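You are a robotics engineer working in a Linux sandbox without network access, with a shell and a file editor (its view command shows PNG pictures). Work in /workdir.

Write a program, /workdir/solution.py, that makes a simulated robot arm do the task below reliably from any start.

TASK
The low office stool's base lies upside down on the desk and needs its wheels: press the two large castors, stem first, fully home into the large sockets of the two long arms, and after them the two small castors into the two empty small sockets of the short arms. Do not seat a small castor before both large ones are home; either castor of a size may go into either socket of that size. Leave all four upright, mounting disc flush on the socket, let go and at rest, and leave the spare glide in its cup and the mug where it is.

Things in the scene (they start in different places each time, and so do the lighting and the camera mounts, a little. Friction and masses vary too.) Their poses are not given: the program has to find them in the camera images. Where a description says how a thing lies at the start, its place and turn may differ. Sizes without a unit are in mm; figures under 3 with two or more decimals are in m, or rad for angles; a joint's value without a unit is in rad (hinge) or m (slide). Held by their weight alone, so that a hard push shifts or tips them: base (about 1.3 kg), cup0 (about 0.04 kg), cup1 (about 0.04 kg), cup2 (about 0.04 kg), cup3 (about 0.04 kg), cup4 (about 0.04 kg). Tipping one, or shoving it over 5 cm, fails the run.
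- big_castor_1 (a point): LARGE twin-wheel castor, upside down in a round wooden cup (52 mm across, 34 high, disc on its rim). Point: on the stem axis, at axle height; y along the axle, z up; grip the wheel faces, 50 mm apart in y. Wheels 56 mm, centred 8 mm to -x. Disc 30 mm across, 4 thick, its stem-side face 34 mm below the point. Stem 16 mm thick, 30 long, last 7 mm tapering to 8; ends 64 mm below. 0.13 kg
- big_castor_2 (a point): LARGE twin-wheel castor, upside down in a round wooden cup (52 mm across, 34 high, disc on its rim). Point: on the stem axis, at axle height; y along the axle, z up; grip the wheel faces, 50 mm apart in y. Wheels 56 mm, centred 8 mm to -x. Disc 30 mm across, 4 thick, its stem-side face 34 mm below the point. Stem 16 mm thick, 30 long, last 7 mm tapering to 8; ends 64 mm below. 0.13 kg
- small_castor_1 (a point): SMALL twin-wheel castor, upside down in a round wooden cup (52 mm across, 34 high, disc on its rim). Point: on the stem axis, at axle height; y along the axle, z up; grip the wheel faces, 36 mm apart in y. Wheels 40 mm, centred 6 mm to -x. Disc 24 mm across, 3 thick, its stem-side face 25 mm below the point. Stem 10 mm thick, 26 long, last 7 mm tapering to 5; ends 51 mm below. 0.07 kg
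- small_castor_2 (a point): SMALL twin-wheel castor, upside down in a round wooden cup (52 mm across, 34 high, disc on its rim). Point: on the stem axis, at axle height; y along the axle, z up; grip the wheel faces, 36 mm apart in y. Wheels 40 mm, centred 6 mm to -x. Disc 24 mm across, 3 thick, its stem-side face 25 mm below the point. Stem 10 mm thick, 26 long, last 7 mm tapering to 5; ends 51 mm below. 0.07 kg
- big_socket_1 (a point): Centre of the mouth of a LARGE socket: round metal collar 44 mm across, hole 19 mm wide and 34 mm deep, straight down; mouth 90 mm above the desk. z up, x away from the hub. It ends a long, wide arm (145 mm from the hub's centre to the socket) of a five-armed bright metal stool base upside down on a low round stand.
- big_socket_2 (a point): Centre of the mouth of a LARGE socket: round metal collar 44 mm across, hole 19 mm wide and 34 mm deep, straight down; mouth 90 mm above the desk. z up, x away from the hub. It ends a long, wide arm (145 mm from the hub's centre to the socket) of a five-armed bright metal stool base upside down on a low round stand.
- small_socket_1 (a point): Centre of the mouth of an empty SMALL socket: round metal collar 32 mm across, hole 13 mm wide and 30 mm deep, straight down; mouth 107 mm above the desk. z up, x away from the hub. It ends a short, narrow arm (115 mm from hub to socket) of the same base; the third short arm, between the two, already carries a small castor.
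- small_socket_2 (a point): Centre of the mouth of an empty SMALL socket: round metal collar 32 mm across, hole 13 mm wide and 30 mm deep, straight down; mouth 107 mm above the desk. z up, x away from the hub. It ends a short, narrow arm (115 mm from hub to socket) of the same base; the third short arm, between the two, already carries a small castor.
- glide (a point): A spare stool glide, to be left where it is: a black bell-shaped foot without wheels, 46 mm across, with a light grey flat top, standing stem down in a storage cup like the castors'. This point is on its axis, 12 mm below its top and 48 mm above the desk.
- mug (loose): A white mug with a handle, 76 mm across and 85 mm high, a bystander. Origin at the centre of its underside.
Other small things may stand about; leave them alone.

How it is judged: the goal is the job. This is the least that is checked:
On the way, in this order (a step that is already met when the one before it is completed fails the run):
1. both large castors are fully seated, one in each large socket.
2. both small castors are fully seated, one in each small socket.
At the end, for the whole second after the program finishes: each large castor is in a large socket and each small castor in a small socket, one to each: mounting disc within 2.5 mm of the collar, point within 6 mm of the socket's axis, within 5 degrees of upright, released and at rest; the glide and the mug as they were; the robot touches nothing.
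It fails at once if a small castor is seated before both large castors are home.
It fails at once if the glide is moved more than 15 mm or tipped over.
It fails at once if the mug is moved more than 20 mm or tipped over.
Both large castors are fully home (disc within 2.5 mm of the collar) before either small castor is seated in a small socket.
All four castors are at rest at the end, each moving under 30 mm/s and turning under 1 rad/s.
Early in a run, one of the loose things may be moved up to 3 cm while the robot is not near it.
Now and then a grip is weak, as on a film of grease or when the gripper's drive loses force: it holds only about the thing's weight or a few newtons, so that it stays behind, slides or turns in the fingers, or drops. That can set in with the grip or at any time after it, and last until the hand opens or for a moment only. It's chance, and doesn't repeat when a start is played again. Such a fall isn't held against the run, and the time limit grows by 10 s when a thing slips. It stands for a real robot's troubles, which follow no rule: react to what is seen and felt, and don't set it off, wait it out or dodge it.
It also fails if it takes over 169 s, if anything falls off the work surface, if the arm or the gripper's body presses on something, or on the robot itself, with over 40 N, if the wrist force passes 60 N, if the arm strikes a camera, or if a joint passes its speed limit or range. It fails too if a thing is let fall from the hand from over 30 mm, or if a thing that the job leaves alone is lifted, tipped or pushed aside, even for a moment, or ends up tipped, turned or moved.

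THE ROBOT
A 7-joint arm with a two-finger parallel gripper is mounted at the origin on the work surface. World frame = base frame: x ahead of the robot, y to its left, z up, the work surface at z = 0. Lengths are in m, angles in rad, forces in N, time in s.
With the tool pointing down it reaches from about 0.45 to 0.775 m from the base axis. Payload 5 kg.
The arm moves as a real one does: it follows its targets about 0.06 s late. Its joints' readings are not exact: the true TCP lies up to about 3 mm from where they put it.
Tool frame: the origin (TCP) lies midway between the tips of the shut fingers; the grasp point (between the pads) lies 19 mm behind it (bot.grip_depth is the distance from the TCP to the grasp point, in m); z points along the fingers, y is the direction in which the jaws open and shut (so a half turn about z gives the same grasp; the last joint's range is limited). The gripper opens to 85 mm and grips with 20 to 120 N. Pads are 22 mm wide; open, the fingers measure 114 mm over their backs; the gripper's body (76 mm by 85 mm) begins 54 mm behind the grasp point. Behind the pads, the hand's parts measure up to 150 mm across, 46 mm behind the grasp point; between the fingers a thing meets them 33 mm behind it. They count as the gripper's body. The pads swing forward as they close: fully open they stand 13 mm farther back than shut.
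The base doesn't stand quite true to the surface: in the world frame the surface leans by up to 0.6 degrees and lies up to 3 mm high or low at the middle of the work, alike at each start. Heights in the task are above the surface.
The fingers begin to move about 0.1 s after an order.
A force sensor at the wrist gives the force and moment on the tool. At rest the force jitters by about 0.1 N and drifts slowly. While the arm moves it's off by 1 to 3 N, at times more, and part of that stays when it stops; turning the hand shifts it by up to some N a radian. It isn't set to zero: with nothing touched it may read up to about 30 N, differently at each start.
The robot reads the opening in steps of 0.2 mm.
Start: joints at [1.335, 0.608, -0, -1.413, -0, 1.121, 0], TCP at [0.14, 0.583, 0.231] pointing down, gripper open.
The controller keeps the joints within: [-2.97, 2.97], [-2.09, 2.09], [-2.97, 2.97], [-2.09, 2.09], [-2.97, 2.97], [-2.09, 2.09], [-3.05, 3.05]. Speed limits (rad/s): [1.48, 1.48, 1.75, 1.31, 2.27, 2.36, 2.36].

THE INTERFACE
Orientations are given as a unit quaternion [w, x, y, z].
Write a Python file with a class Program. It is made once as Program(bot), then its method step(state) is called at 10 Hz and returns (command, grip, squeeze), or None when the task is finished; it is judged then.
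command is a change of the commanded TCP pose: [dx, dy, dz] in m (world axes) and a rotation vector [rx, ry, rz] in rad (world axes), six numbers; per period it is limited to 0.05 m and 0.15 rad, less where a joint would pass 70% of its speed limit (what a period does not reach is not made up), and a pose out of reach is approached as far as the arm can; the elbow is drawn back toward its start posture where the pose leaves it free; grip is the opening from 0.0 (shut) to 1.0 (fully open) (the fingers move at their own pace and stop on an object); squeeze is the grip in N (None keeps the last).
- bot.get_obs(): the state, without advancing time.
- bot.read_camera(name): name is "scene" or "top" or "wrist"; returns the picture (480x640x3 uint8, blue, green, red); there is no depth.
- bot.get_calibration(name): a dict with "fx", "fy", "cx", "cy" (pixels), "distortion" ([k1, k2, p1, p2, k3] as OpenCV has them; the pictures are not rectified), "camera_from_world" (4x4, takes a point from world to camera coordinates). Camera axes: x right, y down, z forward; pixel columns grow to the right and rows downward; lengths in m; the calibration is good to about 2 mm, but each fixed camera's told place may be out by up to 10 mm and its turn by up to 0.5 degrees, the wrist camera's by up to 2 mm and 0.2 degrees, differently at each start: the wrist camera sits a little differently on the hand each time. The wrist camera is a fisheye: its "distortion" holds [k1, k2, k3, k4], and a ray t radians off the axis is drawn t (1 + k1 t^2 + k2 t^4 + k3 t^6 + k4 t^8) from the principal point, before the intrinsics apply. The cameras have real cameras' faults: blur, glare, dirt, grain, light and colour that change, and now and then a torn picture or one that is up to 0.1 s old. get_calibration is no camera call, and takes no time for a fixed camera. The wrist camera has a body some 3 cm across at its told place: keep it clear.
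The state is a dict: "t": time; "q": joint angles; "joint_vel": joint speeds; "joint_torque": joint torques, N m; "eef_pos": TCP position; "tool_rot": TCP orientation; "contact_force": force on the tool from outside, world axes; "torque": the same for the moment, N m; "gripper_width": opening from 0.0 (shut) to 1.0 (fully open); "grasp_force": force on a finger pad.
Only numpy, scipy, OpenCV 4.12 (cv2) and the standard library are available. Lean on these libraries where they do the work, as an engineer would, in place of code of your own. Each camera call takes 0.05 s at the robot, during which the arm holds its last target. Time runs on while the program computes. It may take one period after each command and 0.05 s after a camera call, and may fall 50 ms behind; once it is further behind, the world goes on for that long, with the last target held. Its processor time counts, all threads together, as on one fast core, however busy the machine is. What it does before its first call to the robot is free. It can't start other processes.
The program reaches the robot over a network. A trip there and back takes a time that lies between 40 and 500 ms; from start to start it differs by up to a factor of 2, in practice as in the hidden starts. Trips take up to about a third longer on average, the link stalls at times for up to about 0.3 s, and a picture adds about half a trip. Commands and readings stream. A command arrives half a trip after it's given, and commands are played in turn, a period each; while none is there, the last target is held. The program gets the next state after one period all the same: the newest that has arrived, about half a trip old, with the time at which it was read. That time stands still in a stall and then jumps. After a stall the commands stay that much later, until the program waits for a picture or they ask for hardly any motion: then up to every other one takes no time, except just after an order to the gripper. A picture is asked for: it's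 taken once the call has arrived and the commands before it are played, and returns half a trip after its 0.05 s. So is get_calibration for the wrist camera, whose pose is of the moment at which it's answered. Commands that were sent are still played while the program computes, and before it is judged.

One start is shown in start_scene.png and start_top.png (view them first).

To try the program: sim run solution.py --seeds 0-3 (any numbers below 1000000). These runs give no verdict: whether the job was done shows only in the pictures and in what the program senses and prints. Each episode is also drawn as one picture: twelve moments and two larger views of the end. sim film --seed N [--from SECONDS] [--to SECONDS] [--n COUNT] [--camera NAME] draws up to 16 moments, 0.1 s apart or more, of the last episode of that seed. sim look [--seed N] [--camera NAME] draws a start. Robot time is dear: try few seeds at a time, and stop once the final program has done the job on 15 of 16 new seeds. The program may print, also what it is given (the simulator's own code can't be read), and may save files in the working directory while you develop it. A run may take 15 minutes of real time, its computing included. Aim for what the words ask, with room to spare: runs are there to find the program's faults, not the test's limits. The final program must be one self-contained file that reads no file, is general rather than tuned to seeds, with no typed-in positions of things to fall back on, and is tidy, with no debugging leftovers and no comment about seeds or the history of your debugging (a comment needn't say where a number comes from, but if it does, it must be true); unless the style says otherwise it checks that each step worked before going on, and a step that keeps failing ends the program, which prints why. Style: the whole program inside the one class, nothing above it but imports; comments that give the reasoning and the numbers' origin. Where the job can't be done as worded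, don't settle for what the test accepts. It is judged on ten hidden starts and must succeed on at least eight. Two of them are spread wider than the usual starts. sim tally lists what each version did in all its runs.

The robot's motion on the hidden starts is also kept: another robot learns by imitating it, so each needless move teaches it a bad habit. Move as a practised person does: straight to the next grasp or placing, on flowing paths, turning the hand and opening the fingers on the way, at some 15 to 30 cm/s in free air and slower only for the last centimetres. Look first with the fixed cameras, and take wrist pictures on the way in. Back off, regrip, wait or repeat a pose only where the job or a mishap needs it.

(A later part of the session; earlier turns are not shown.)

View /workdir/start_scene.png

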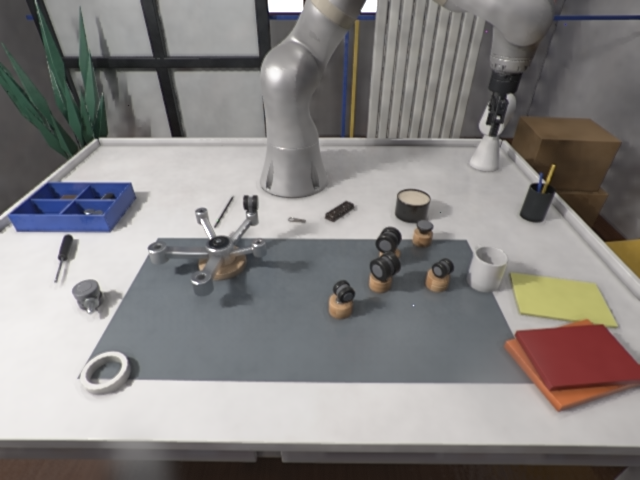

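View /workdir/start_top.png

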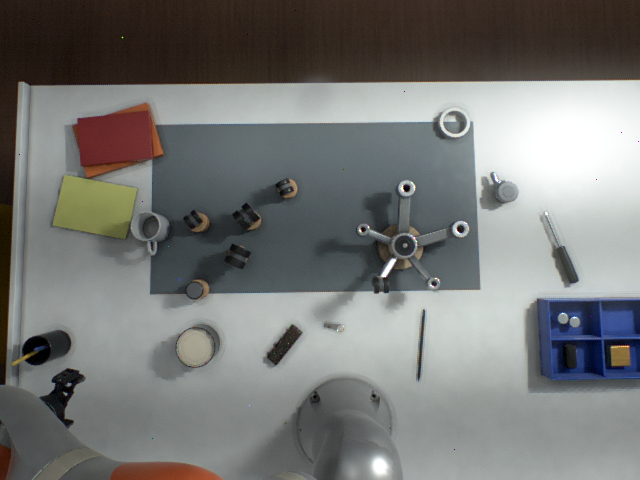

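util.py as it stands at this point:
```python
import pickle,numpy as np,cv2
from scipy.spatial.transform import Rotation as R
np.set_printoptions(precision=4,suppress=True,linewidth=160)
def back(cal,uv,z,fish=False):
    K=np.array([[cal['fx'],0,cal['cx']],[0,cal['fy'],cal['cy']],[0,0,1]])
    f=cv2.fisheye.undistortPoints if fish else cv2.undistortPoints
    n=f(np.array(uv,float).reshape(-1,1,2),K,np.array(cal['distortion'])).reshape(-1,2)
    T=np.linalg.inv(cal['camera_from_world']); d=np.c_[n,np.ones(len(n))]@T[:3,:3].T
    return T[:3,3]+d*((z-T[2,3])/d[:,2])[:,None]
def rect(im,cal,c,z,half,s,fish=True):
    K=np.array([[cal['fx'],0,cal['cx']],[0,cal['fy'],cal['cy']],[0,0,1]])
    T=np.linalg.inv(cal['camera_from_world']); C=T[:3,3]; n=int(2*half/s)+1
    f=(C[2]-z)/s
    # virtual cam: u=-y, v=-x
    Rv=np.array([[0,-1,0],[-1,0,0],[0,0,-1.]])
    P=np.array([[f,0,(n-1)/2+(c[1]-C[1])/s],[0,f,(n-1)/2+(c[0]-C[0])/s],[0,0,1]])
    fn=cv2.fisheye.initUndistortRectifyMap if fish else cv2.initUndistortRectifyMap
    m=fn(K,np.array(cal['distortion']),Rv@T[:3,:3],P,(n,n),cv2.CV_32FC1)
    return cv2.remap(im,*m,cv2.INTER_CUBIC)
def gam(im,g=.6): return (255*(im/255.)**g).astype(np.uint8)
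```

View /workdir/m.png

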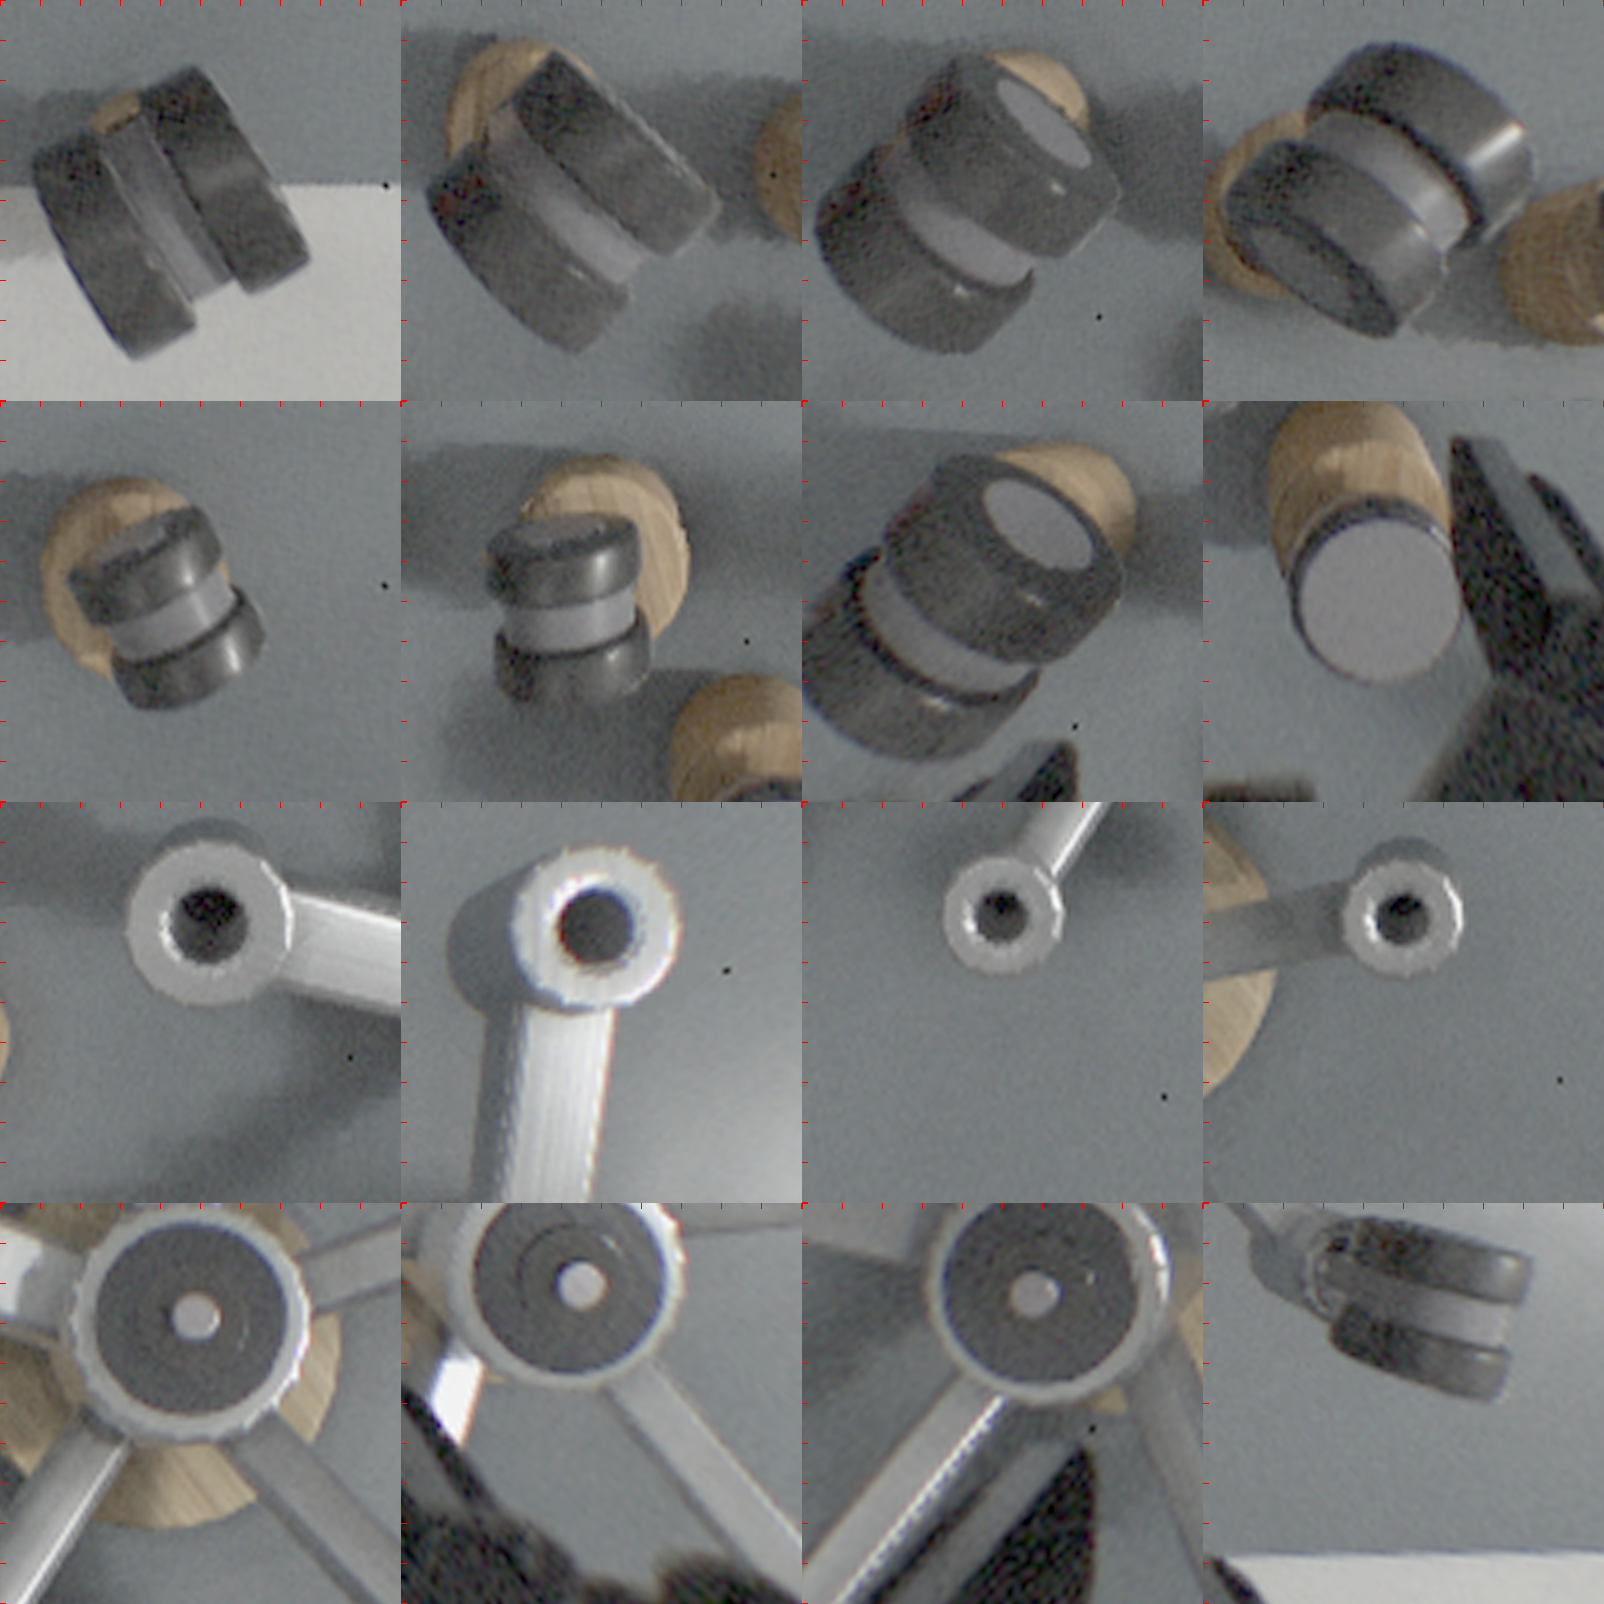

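```bash
cd /workdir; cat > per.py <<'E'
from types import SimpleNamespace as NS
import cv2
import numpy as np
from scipy.spatial.transform import Rotation

class Per:
    BIG = NS(name="large", wheel=.028, width=.050, tyre=.018, trail=.008, disc=.015, drop=.034,
             stem=.008, length=.030, collar=.022, hole=.0095, mouth=.090, arm=.145, turn=2, rest=.068)
    SMALL = NS(name="small", wheel=.020, width=.036, tyre=.013, trail=.006, disc=.012, drop=.025,
               stem=.005, length=.026, collar=.016, hole=.0065, mouth=.107, arm=.115, turn=1, rest=.059)
    GLIDE = NS(name="glide", rest=.048)
    HUB_TOP = .074
    CIRCLE = np.array([[np.cos(a), np.sin(a)] for a in np.linspace(0, 2 * np.pi, 28, endpoint=False)])
    DESK, BLACK, GREY, METAL, WOOD = (110, 0), (20, 0), (100, 0), (200, 0), (110, 90)
    ZONE = (np.array([.56, .05]), np.array([.30, .50]))

    def make_view(self, picture, cal, pose, fisheye):
        bgr = cv2.medianBlur(picture, 3).astype(np.float32) if False else picture.astype(np.float32)
        grey = bgr.mean(axis=2)
        soft = cv2.GaussianBlur(bgr, (0, 0), 1.0)
        warm = (soft[..., 2] - soft[..., 0]) / (soft[..., 2] + soft[..., 0] + 20)
        layers = np.dstack([np.log(grey + 15), warm])
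        K = np.array([[cal["fx"], 0, cal["cx"]], [0, cal["fy"], cal["cy"]], [0, 0, 1]])
        return NS(layers=layers, K=K, dist=np.asarray(cal["distortion"]), R=pose[:3, :3], eye=pose[:3, 3], fisheye=fisheye, picture=picture)

    def rectify(self, view, centre, half, step, src=None):
        n = np.round(np.broadcast_to(half, 2) / step).astype(int)
        f = (view.eye[2] - centre[2]) / step
        o = (view.eye[:2] - centre[:2]) / step + n
        P = np.array([[f, 0, -o[0]], [0, f, -o[1]], [0, 0, -1]])
        maps = (cv2.fisheye if view.fisheye else cv2).initUndistortRectifyMap(
            view.K, view.dist, view.R, P, tuple(2 * n + 1), cv2.CV_32FC1)
        src = view.layers if src is None else src
        return cv2.remap(src, *maps, cv2.INTER_LINEAR, borderMode=cv2.BORDER_REPLICATE)

    @staticmethod
    def slopes(layers, blur):
        layers = cv2.GaussianBlur(layers, (0, 0), blur)
        return np.stack([cv2.Sobel(layers, -1, 1, 0, scale=1 / 8), cv2.Sobel(layers, -1, 0, 1, scale=1 / 8)], axis=-1)

    def edges(self, view, centre, half, step):
        g = self.slopes(self.rectify(view, centre, half, step), 0.7)
        floor = np.array([[0.07], [0.035]], np.float32)
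        g /= np.sqrt((g * g).sum(axis=-1, keepdims=True) + floor ** 2)
        return g.reshape(*g.shape[:2], 4)

    def drum(self, radius, lo, hi, x=0.0, axis=2):
        ring = self.CIRCLE * radius + [x, 0]
        return np.vstack([np.insert(ring, axis, end, axis=1) for end in (lo, hi)])

    def shape(self, kind, side, cup=True):
        parts = [(self.drum(.026, -kind.rest, .034 - kind.rest), self.WOOD)] if cup else []
        if kind is self.GLIDE:
            return parts + [(np.vstack([self.drum(.012, -.014, -.014), self.drum(.023, .004, .011)]), self.BLACK), (self.drum(.021, .012, .012), (130, 0))]
        w, gap = kind.width / 2, kind.width / 2 - kind.tyre
        row = [(kind.wheel, -w, -gap, self.BLACK), (.87 * kind.wheel, -gap, gap, self.GREY), (kind.wheel, gap, w, self.BLACK)]
        row.sort(key=lambda r: -abs((r[1] + r[2]) / 2 - side))
        if abs(side) > w:
            row.append((.62 * kind.wheel, np.sign(side) * w, np.sign(side) * w, (60, 0)))
        else:
            row.sort(key=lambda r: r[3] is self.BLACK)
        return parts + [(self.drum(r, lo, hi, -kind.trail, 1), c) for r, lo, hi, c in row]

    def draw(self, parts, eye, step):
        """parts and eye relative to the template's centre"""
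        flat = [(eye[:2] + (p[:, :2] - eye[:2]) * (eye[2] / (eye[2] - p[:, 2:]))) / step for p, _ in parts]
        lo = np.floor(np.vstack(flat).min(axis=0)).astype(int) - 3
        size = np.ceil(np.vstack(flat).max(axis=0)).astype(int) + 4 - lo
        canvas = np.empty((4 * size[1], 4 * size[0], 2), np.uint8)
        canvas[...] = self.DESK
        for p, (_, colour) in zip(flat, parts):
            hull = cv2.convexHull(np.round(((p - lo) * 4 + 1.5) * 16).astype(np.int32))
            cv2.fillConvexPoly(canvas, hull, colour, shift=4)
        g = self.slopes(cv2.resize(canvas, tuple(size), interpolation=cv2.INTER_AREA).astype(np.float32), 0.7)
        g = g.reshape(*g.shape[:2], 4)
        return g / np.sqrt((g * g).reshape(-1, 2).sum(1)).sum(), lo

    def match(self, field, template, reach):
        """scores for shifts of up to reach pixels about field's centre"""
        g, lo = template
        a = np.array(field.shape[1::-1]) // 2 + lo - reach
        b = a + g.shape[1::-1] + 2 * np.asarray(reach)
        assert (a >= 0).all() and (b <= field.shape[1::-1]).all(), (a, b, field.shape)
        return cv2.matchTemplate(field[a[1]:b[1], a[0]:b[0]], g, cv2.TM_CCORR)

    def castor_template(self, kind, eye, yaw, step, cup=True, z=0):
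        turn = Rotation.from_rotvec([0, 0, yaw]).as_matrix()
        parts = self.shape(kind, eye @ turn[:, 1], cup)
        return self.draw([(p @ turn.T + [0, 0, z], c) for p, c in parts], eye, step)

    def ring_template(self, rings, step):
        return self.draw([(self.drum(r, 0, 0), c) for r, c in rings], np.array([0, 0, 1.]), step)

    @staticmethod
    def peak(scores):
        _, best, _, (u, v) = cv2.minMaxLoc(scores)
        at = np.array([u, v], float)
        for i, (line, k) in enumerate(((scores[v], u), (scores[:, u], v))):
            if 0 < k < len(line) - 1:
                a, b, c = line[k - 1:k + 2]
                at[i] += .5 * (a - c) / min(a - 2 * b + c, -1e-9)
        return best, at - (np.array(scores.shape[::-1]) - 1) / 2

    def ring_map(self, view, centre, half, step, rings):
        reach = np.round(np.broadcast_to(half, 2) / step).astype(int)
        return self.match(self.edges(view, centre, reach * step + rings[0][0] + 6 * step, step), self.ring_template(rings, step), reach)

    def collar(self, kind):
        return [(kind.collar - .001, self.METAL), (kind.hole, self.BLACK)]

    def find_base(self, view, centre, half, yaws, step=.0025):
        wide = np.asarray(half) + .15
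        m = {k.name: self.ring_map(view, np.r_[centre, k.mouth], wide, step, self.collar(k)) for k in (self.BIG, self.SMALL)}
        hub = self.ring_map(view, np.r_[centre, self.HUB_TOP], half, step, [(.031, (160, 0)), (.0255, self.BLACK), (.006, self.GREY)])
        h, w = hub.shape
        m = {k: cv2.GaussianBlur(v, (0, 0), .7) for k, v in m.items()}
        res = []
        for yaw in yaws:
            total = hub.copy()
            for k in (self.BIG, self.SMALL):
                for side in (-1, 1):
                    a = yaw + side * k.turn * 2 * np.pi / 5
                    u, v = np.round((.15 + k.arm * np.array([np.cos(a), np.sin(a)])) / step).astype(int)
                    total += m[k.name][v:v + h, u:u + w]
            s, at = self.peak(total)
            res.append((s / 5, centre + at * step, yaw))
        return res
E
cat > t1.py <<'E'
from util import *; from per import *; import time
cv2.setNumThreads(1)
P=Per()
for s in range(16):
    d=pickle.load(open(f'data/s{s}.pkl','rb')); out=[]
    for c in ('top','scene'):
        t=time.process_time()
        v=P.make_view(d[c],d[c+'_cal'],np.linalg.inv(d[c+'_cal']['camera_from_world']),False)
        r=P.find_base(v,np.array([.56,0]),np.array([.2,.4]),np.radians(np.arange(0,360,1.5)))
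        b=max(r,key=lambda x:x[0]); o=max(x[0] for x in r if abs((x[2]-b[2]+np.pi)%(2*np.pi)-np.pi)>.3)
        out.append(f'{c} {b[0]:.2f} ({o:.2f}) {b[1]} {np.degrees(b[2]):.0f} {time.process_time()-t:.2f}s')
    print(s,*out)
E
python3 t1.py
```

```text
0 top 0.73 (0.35) [ 0.5515 -0.1971] 86 0.14s scene 0.36 (0.26) [ 0.5378 -0.2021] 87 0.11s
1 top 0.76 (0.36) [ 0.5877 -0.1369] 300 0.11s scene 0.52 (0.25) [ 0.6094 -0.1493] 300 0.11s
2 top 0.69 (0.39) [ 0.559  -0.0187] 104 0.12s scene 0.43 (0.29) [ 0.5563 -0.0127] 105 0.12s
3 top 0.75 (0.40) [ 0.5578 -0.0942] 216 0.12s scene 0.50 (0.27) [ 0.5656 -0.0852] 216 0.12s
4 top 0.75 (0.33) [ 0.5454 -0.15  ] 101 0.13s scene 0.50 (0.33) [ 0.5476 -0.1566] 102 0.13s
5 top 0.68 (0.34) [ 0.5262 -0.0729] 147 0.11s scene 0.68 (0.33) [ 0.5305 -0.0805] 148 0.12s
6 top 0.69 (0.38) [ 0.4806 -0.2307] 168 0.12s scene 0.31 (0.28) [ 0.4927 -0.2286] 170 0.13s
7 top 0.73 (0.37) [ 0.5216 -0.1039] 135 0.12s scene 0.52 (0.25) [ 0.5183 -0.0976] 135 0.12s
8 top 0.71 (0.36) [ 0.5626 -0.1058] 262 0.13s scene 0.42 (0.29) [ 0.5796 -0.0993] 264 0.13s
9 top 0.70 (0.38) [ 0.5649 -0.1143] 261 0.12s scene 0.55 (0.28) [ 0.5567 -0.115 ] 261 0.13s
10 top 0.70 (0.34) [ 0.5176 -0.1955] 117 0.11s scene 0.45 (0.30) [ 0.5275 -0.1896] 119 0.12s
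11 top 0.61 (0.34) [ 0.574  -0.0674] 88 0.11s scene 0.60 (0.32) [ 0.5844 -0.0743] 90 0.11s
12 top 0.69 (0.37) [ 0.4958 -0.1511] 123 0.13s scene 0.42 (0.29) [ 0.5106 -0.1543] 124 0.13s
13 top 0.73 (0.37) [ 0.5169 -0.112 ] 142 0.12s scene 0.59 (0.35) [ 0.5104 -0.1141] 142 0.13s
14 top 0.72 (0.39) [ 0.5417 -0.1431] 280 0.12s scene 0.50 (0.35) [ 0.5493 -0.1467] 280 0.12s
15 top 0.75 (0.45) [ 0.5427 -0.0537] 93 0.13s scene 0.55 (0.31) [ 0.5498 -0.0557] 93 0.12s
```

```bash
cd /workdir; cat >> per.py <<'E'

    def score_maps(self, view, kind, xy, reach, step, yaws, cup=True):
        centre = np.r_[xy, kind.rest]
        eye = view.eye - centre
        templates = [self.castor_template(kind, eye, yaw, step, cup) for yaw in yaws]
        size = max(max(-lo.min(), (lo + g.shape[1::-1]).max()) for g, lo in templates)
        reach = np.round(np.broadcast_to(reach, 2) / step).astype(int)
        field = self.edges(view, centre, (reach + size) * step, step)
        return np.array([self.match(field, t, reach) for t in templates])

    def summits(self, scores, centre, step, count):
        from scipy import ndimage
        v, u = np.nonzero(scores == ndimage.maximum_filter(scores, int(.06 / step)))
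        best = np.argsort(-scores[v, u])[:count]
        return list(centre + (np.c_[u, v][best] - (np.array(scores.shape[::-1]) - 1) / 2) * step)

    def find_items(self, views, hub, yaw):
        step = .003
        centre, half = self.ZONE
        spots = []
        maps = np.vstack([self.score_maps(views[0], k, centre, half, step, np.arange(8) * np.pi / 8 if k is not self.GLIDE else [0], k is self.GLIDE) for k in (self.BIG, self.SMALL, self.GLIDE)])
        spots += self.summits(maps.max(axis=0), centre, step, 9)
        warm = self.rectify(views[1], np.r_[centre, .02], half, step)[..., 1]
        blob = cv2.GaussianBlur(warm, (0, 0), .012 / step) - cv2.GaussianBlur(warm, (0, 0), .03 / step)
        spots += self.summits(blob, centre, step, 9)
        fitted = hub + .115 * np.array([np.cos(yaw), np.sin(yaw)])
        tried, items = [], []
        yaws = np.arange(16) * np.pi / 8
        for xy in spots:
            if np.linalg.norm(xy - hub) < .09 or any(np.linalg.norm(xy - t) < .015 for t in tried) or np.linalg.norm(xy - fitted) < .04:
                continue
            tried.append(xy)
            fits = []
            for kind in (self.BIG, self.SMALL, self.GLIDE):
                ys = yaws[:1] if kind is self.GLIDE else yaws
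                a, b = (self.score_maps(v, kind, xy, .024, step, ys) for v in views)
                b = np.array([cv2.dilate(m, np.ones((3, 3))) for m in b])
                tot = (a + b) / 2
                i = np.unravel_index(tot.argmax(), tot.shape)
                s, at = self.peak(tot[i[0]])
                fits.append(NS(score=s, kind=kind, xy=xy + at * step, yaw=ys[i[0]], a=a[i], b=b[i], flip=tot[(i[0] + 8) % len(ys)].max()))
            fits.sort(key=lambda f: -f.score)
            fits[0].rival = fits[1].score
            items.append(fits[0])
        items.sort(key=lambda f: -f.score)
        kept = []
        for f in items:
            if all(np.linalg.norm(f.xy - k.xy) > .05 for k in kept):
                kept.append(f)
        return kept
E
cat > t2.py <<'E'
from util import *; from per import *; import time
cv2.setNumThreads(1)
P=Per(); ims=[]
for s in range(16):
    d=pickle.load(open(f'data/s{s}.pkl','rb')); V=[];B=[]
    for c in ('top','scene'):
        v=P.make_view(d[c],d[c+'_cal'],np.linalg.inv(d[c+'_cal']['camera_from_world']),False)
        r=P.find_base(v,np.array([.56,0]),np.array([.2,.4]),np.radians(np.arange(0,360,1.5)))
        B.append(max(r,key=lambda x:x[0])); V.append(v)
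    V[1].eye[:2]+=B[0][1]-B[1][1]
    t=time.process_time()
    it=P.find_items(V,B[0][1],B[0][2])
    print(s,round(time.process_time()-t,2),'mind',min(np.linalg.norm(a.xy-b.xy) for a in it[:5] for b in it[:5] if a is not b).round(3),'hub',min(np.linalg.norm(a.xy-B[0][1]) for a in it[:5]).round(3))
    im=P.rectify(V[0],np.array([.55,.12,.065]),[.23,.3],.001,d['top'])
    for f in it[:6]:
        print(f'   {f.kind.name} {f.score:.2f} (top {f.a:.2f} sc {f.b:.2f}) rival {f.rival:.2f} flip {f.flip:.2f} {f.xy} {np.degrees(f.yaw):.0f}')
        p=((f.xy-[.32,-.18])*1000); cv2.putText(im,f.kind.name[0],(int(p[0])+25,int(p[1])-20),0,.6,(0,255,255),1)
        cv2.line(im,p.astype(int),(p+40*np.array([np.cos(f.yaw),np.sin(f.yaw)])).astype(int),(0,0,255),1)
    ims.append(im[150:])
cv2.imwrite('m.png',np.vstack([np.hstack(ims[i*4:i*4+4]) for i in range(4)]))
E
python3 t2.py
```

View /workdir/m.png

```text
0 1.33 mind 0.093 hub 0.338
   large 0.61 (top 0.72 sc 0.50) rival 0.37 flip 0.46 [0.6158 0.3081] 45
   large 0.60 (top 0.53 sc 0.68) rival 0.42 flip 0.45 [0.6835 0.2427] 90
   small 0.46 (top 0.62 sc 0.31) rival 0.23 flip 0.39 [0.5196 0.3588] 158
   small 0.46 (top 0.27 sc 0.64) rival 0.26 flip 0.29 [0.544  0.1411] 292
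   glide 0.41 (top 0.33 sc 0.49) rival 0.28 flip 0.41 [0.5575 0.2331] 0
   glide 0.28 (top 0.32 sc 0.24) rival 0.28 flip 0.28 [0.7468 0.5134] 0
1 1.02 mind 0.092 hub 0.309
   small 0.57 (top 0.65 sc 0.50) rival 0.32 flip 0.46 [0.4969 0.3577] 158
   large 0.56 (top 0.62 sc 0.50) rival 0.32 flip 0.44 [0.3578 0.2588] 90
   small 0.53 (top 0.56 sc 0.51) rival 0.32 flip 0.47 [0.5733 0.2422] 0
   large 0.49 (top 0.55 sc 0.44) rival 0.44 flip 0.42 [0.6434 0.1665] 180
   glide 0.46 (top 0.47 sc 0.45) rival 0.27 flip 0.46 [0.4358 0.21  ] 0
   small 0.23 (top 0.21 sc 0.25) rival 0.23 flip 0.23 [0.7266 0.5194] 202
2 1.44 mind 0.091 hub 0.226
   small 0.64 (top 0.67 sc 0.61) rival 0.31 flip 0.48 [0.4106 0.2533] 45
   small 0.59 (top 0.65 sc 0.54) rival 0.30 flip 0.48 [0.52   0.2038] 45
   large 0.58 (top 0.62 sc 0.55) rival 0.46 flip 0.45 [0.6199 0.2077] 225
   glide 0.55 (top 0.48 sc 0.61) rival 0.31 flip 0.55 [0.6725 0.2816] 0
   large 0.51 (top 0.56 sc 0.47) rival 0.44 flip 0.45 [0.5815 0.3093] 135
   small 0.25 (top 0.27 sc 0.24) rival 0.22 flip 0.24 [0.7445 0.5084] 202
3 1.47 mind 0.084 hub 0.231
   large 0.66 (top 0.66 sc 0.67) rival 0.37 flip 0.51 [0.6466 0.2824] 45
   small 0.64 (top 0.69 sc 0.59) rival 0.36 flip 0.45 [0.6309 0.1838] 270
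   large 0.62 (top 0.63 sc 0.60) rival 0.43 flip 0.52 [0.3523 0.2637] 202
   small 0.62 (top 0.69 sc 0.54) rival 0.43 flip 0.52 [0.5271 0.3427] 112
   glide 0.60 (top 0.57 sc 0.62) rival 0.28 flip 0.60 [0.5609 0.1367] 0
   small 0.26 (top 0.26 sc 0.25) rival 0.23 flip 0.23 [0.7352 0.4995] 202
4 1.12 mind 0.107 hub 0.241
   small 0.63 (top 0.65 sc 0.60) rival 0.32 flip 0.49 [0.4904 0.0842] 45
   large 0.60 (top 0.55 sc 0.65) rival 0.41 flip 0.47 [0.4735 0.1909] 270
   small 0.51 (top 0.65 sc 0.38) rival 0.40 flip 0.44 [0.5737 0.2332] 90
   glide 0.50 (top 0.50 sc 0.50) rival 0.35 flip 0.50 [0.6335 0.3224] 0
   large 0.48 (top 0.46 sc 0.50) rival 0.44 flip 0.35 [0.509  0.3434] 22
   glide 0.24 (top 0.29 sc 0.19) rival 0.23 flip 0.24 [0.7324 0.5111] 0
5 1.67 mind 0.091 hub 0.268
   small 0.66 (top 0.65 sc 0.66) rival 0.42 flip 0.49 [0.6835 0.1436] 225
   small 0.61 (top 0.63 sc 0.60) rival 0.36 flip 0.43 [0.5334 0.3569] 292
   large 0.58 (top 0.64 sc 0.52) rival 0.39 flip 0.41 [0.5932 0.2239] 90
   large 0.53 (top 0.63 sc 0.43) rival 0.34 flip 0.40 [0.503  0.2117] 270
   glide 0.34 (top 0.53 sc 0.16) rival 0.24 flip 0.34 [0.4069 0.2078] 0
   glide 0.29 (top 0.33 sc 0.25) rival 0.28 flip 0.29 [0.7365 0.5112] 0
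6 1.38 mind 0.104 hub 0.363
   large 0.66 (top 0.70 sc 0.62) rival 0.44 flip 0.50 [0.456  0.1404] 338
   small 0.63 (top 0.62 sc 0.63) rival 0.31 flip 0.50 [0.6312 0.0997] 135
   small 0.62 (top 0.61 sc 0.62) rival 0.34 flip 0.46 [0.5926 0.2395] 315
   large 0.57 (top 0.55 sc 0.59) rival 0.44 flip 0.50 [0.5064 0.3484] 202
   glide 0.57 (top 0.62 sc 0.52) rival 0.35 flip 0.57 [0.694  0.2159] 0
   glide 0.30 (top 0.35 sc 0.24) rival 0.27 flip 0.30 [0.7323 0.5088] 0
7 1.51 mind 0.092 hub 0.296
   small 0.67 (top 0.68 sc 0.66) rival 0.41 flip 0.55 [0.6844 0.1436] 158
   large 0.67 (top 0.65 sc 0.68) rival 0.41 flip 0.55 [0.336  0.3031] 270
   glide 0.62 (top 0.59 sc 0.66) rival 0.39 flip 0.62 [0.4715 0.3041] 0
   large 0.58 (top 0.61 sc 0.56) rival 0.47 flip 0.46 [0.6234 0.2127] 338
   small 0.58 (top 0.66 sc 0.50) rival 0.29 flip 0.46 [0.5238 0.203 ] 202
   small 0.24 (top 0.24 sc 0.25) rival 0.24 flip 0.21 [0.7346 0.5053] 202
8 1.47 mind 0.099 hub 0.244
   large 0.66 (top 0.68 sc 0.64) rival 0.42 flip 0.56 [0.6162 0.2908] 225
   small 0.63 (top 0.73 sc 0.52) rival 0.37 flip 0.52 [0.5784 0.1998] 135
   large 0.61 (top 0.64 sc 0.57) rival 0.43 flip 0.45 [0.4994 0.1301] 22
   small 0.59 (top 0.68 sc 0.49) rival 0.28 flip 0.45 [0.5131 0.3494] 180
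   glide 0.58 (top 0.62 sc 0.53) rival 0.34 flip 0.58 [0.6936 0.1709] 0
   small 0.23 (top 0.23 sc 0.24) rival 0.21 flip 0.21 [0.738  0.4982] 202
9 1.46 mind 0.104 hub 0.335
   small 0.64 (top 0.62 sc 0.67) rival 0.34 flip 0.52 [0.4074 0.2401] 45
   large 0.61 (top 0.69 sc 0.52) rival 0.47 flip 0.52 [0.5207 0.3822] 225
   small 0.60 (top 0.64 sc 0.56) rival 0.29 flip 0.50 [0.5714 0.2577] 180
   glide 0.52 (top 0.58 sc 0.47) rival 0.32 flip 0.52 [0.7094 0.188 ] 0
   large 0.48 (top 0.64 sc 0.33) rival 0.28 flip 0.42 [0.6567 0.3166] 112
   small 0.25 (top 0.33 sc 0.17) rival 0.19 flip 0.22 [0.483  0.4681] 292
10 1.35 mind 0.091 hub 0.417
   small 0.63 (top 0.65 sc 0.60) rival 0.42 flip 0.51 [0.4122 0.2474] 112
   large 0.62 (top 0.63 sc 0.62) rival 0.43 flip 0.46 [0.5211 0.3943] 45
   glide 0.60 (top 0.62 sc 0.57) rival 0.35 flip 0.60 [0.5267 0.2213] 0
   small 0.59 (top 0.58 sc 0.61) rival 0.38 flip 0.41 [0.5894 0.2878] 270
   large 0.59 (top 0.57 sc 0.60) rival 0.36 flip 0.46 [0.6732 0.1966] 45
   glide 0.28 (top 0.32 sc 0.24) rival 0.26 flip 0.28 [0.7383 0.5117] 0
11 1.39 mind 0.104 hub 0.184
   small 0.65 (top 0.62 sc 0.67) rival 0.36 flip 0.44 [0.6399 0.104 ] 270
   small 0.63 (top 0.59 sc 0.68) rival 0.37 flip 0.49 [0.3651 0.2533] 247
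   large 0.56 (top 0.46 sc 0.65) rival 0.40 flip 0.46 [0.439  0.1388] 225
   glide 0.56 (top 0.51 sc 0.60) rival 0.33 flip 0.56 [0.4543 0.3062] 0
   large 0.51 (top 0.51 sc 0.51) rival 0.47 flip 0.43 [0.571 0.243] 158
   small 0.25 (top 0.25 sc 0.26) rival 0.25 flip 0.22 [0.7229 0.5058] 202
12 1.74 mind 0.093 hub 0.254
   small 0.57 (top 0.60 sc 0.54) rival 0.36 flip 0.40 [0.6176 0.2594] 225
   glide 0.54 (top 0.60 sc 0.48) rival 0.33 flip 0.54 [0.4853 0.3138] 0
   large 0.52 (top 0.62 sc 0.43) rival 0.38 flip 0.41 [0.5387 0.1215] 112
   large 0.52 (top 0.66 sc 0.38) rival 0.33 flip 0.45 [0.5128 0.2119] 202
   small 0.51 (top 0.68 sc 0.34) rival 0.26 flip 0.36 [0.4482 0.098 ] 247
   glide 0.25 (top 0.42 sc 0.09) rival 0.21 flip 0.25 [ 0.7556 -0.2679] 0
13 1.35 mind 0.108 hub 0.31
   small 0.68 (top 0.69 sc 0.66) rival 0.35 flip 0.53 [0.508  0.2833] 180
   large 0.61 (top 0.62 sc 0.60) rival 0.41 flip 0.51 [0.4509 0.1915] 247
   glide 0.58 (top 0.66 sc 0.51) rival 0.36 flip 0.58 [0.7178 0.1583] 0
   small 0.58 (top 0.57 sc 0.59) rival 0.38 flip 0.45 [0.6324 0.2879] 68
   large 0.56 (top 0.52 sc 0.60) rival 0.48 flip 0.49 [0.5827 0.1913] 0
   small 0.26 (top 0.26 sc 0.27) rival 0.25 flip 0.24 [0.7421 0.5133] 202
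14 1.47 mind 0.129 hub 0.279
   small 0.63 (top 0.65 sc 0.62) rival 0.39 flip 0.46 [0.4436 0.3853] 247
   large 0.62 (top 0.60 sc 0.64) rival 0.43 flip 0.52 [0.6738 0.1023] 135
   large 0.62 (top 0.67 sc 0.57) rival 0.49 flip 0.53 [0.3438 0.3042] 180
   small 0.61 (top 0.66 sc 0.55) rival 0.38 flip 0.51 [0.6261 0.3176] 112
   glide 0.54 (top 0.59 sc 0.49) rival 0.32 flip 0.54 [0.5379 0.1804] 0
   glide 0.28 (top 0.34 sc 0.22) rival 0.27 flip 0.28 [0.7298 0.5197] 0
15 1.68 mind 0.095 hub 0.19
   small 0.67 (top 0.74 sc 0.60) rival 0.36 flip 0.54 [0.5746 0.3436] 158
   small 0.66 (top 0.71 sc 0.61) rival 0.34 flip 0.53 [0.4648 0.2679] 180
   large 0.59 (top 0.65 sc 0.54) rival 0.42 flip 0.44 [0.6806 0.1542] 315
   large 0.58 (top 0.60 sc 0.57) rival 0.41 flip 0.48 [0.4946 0.1299] 247
   glide 0.57 (top 0.63 sc 0.51) rival 0.37 flip 0.57 [0.6648 0.3741] 0
   small 0.25 (top 0.23 sc 0.26) rival 0.20 flip 0.23 [0.7322 0.51  ] 202
```

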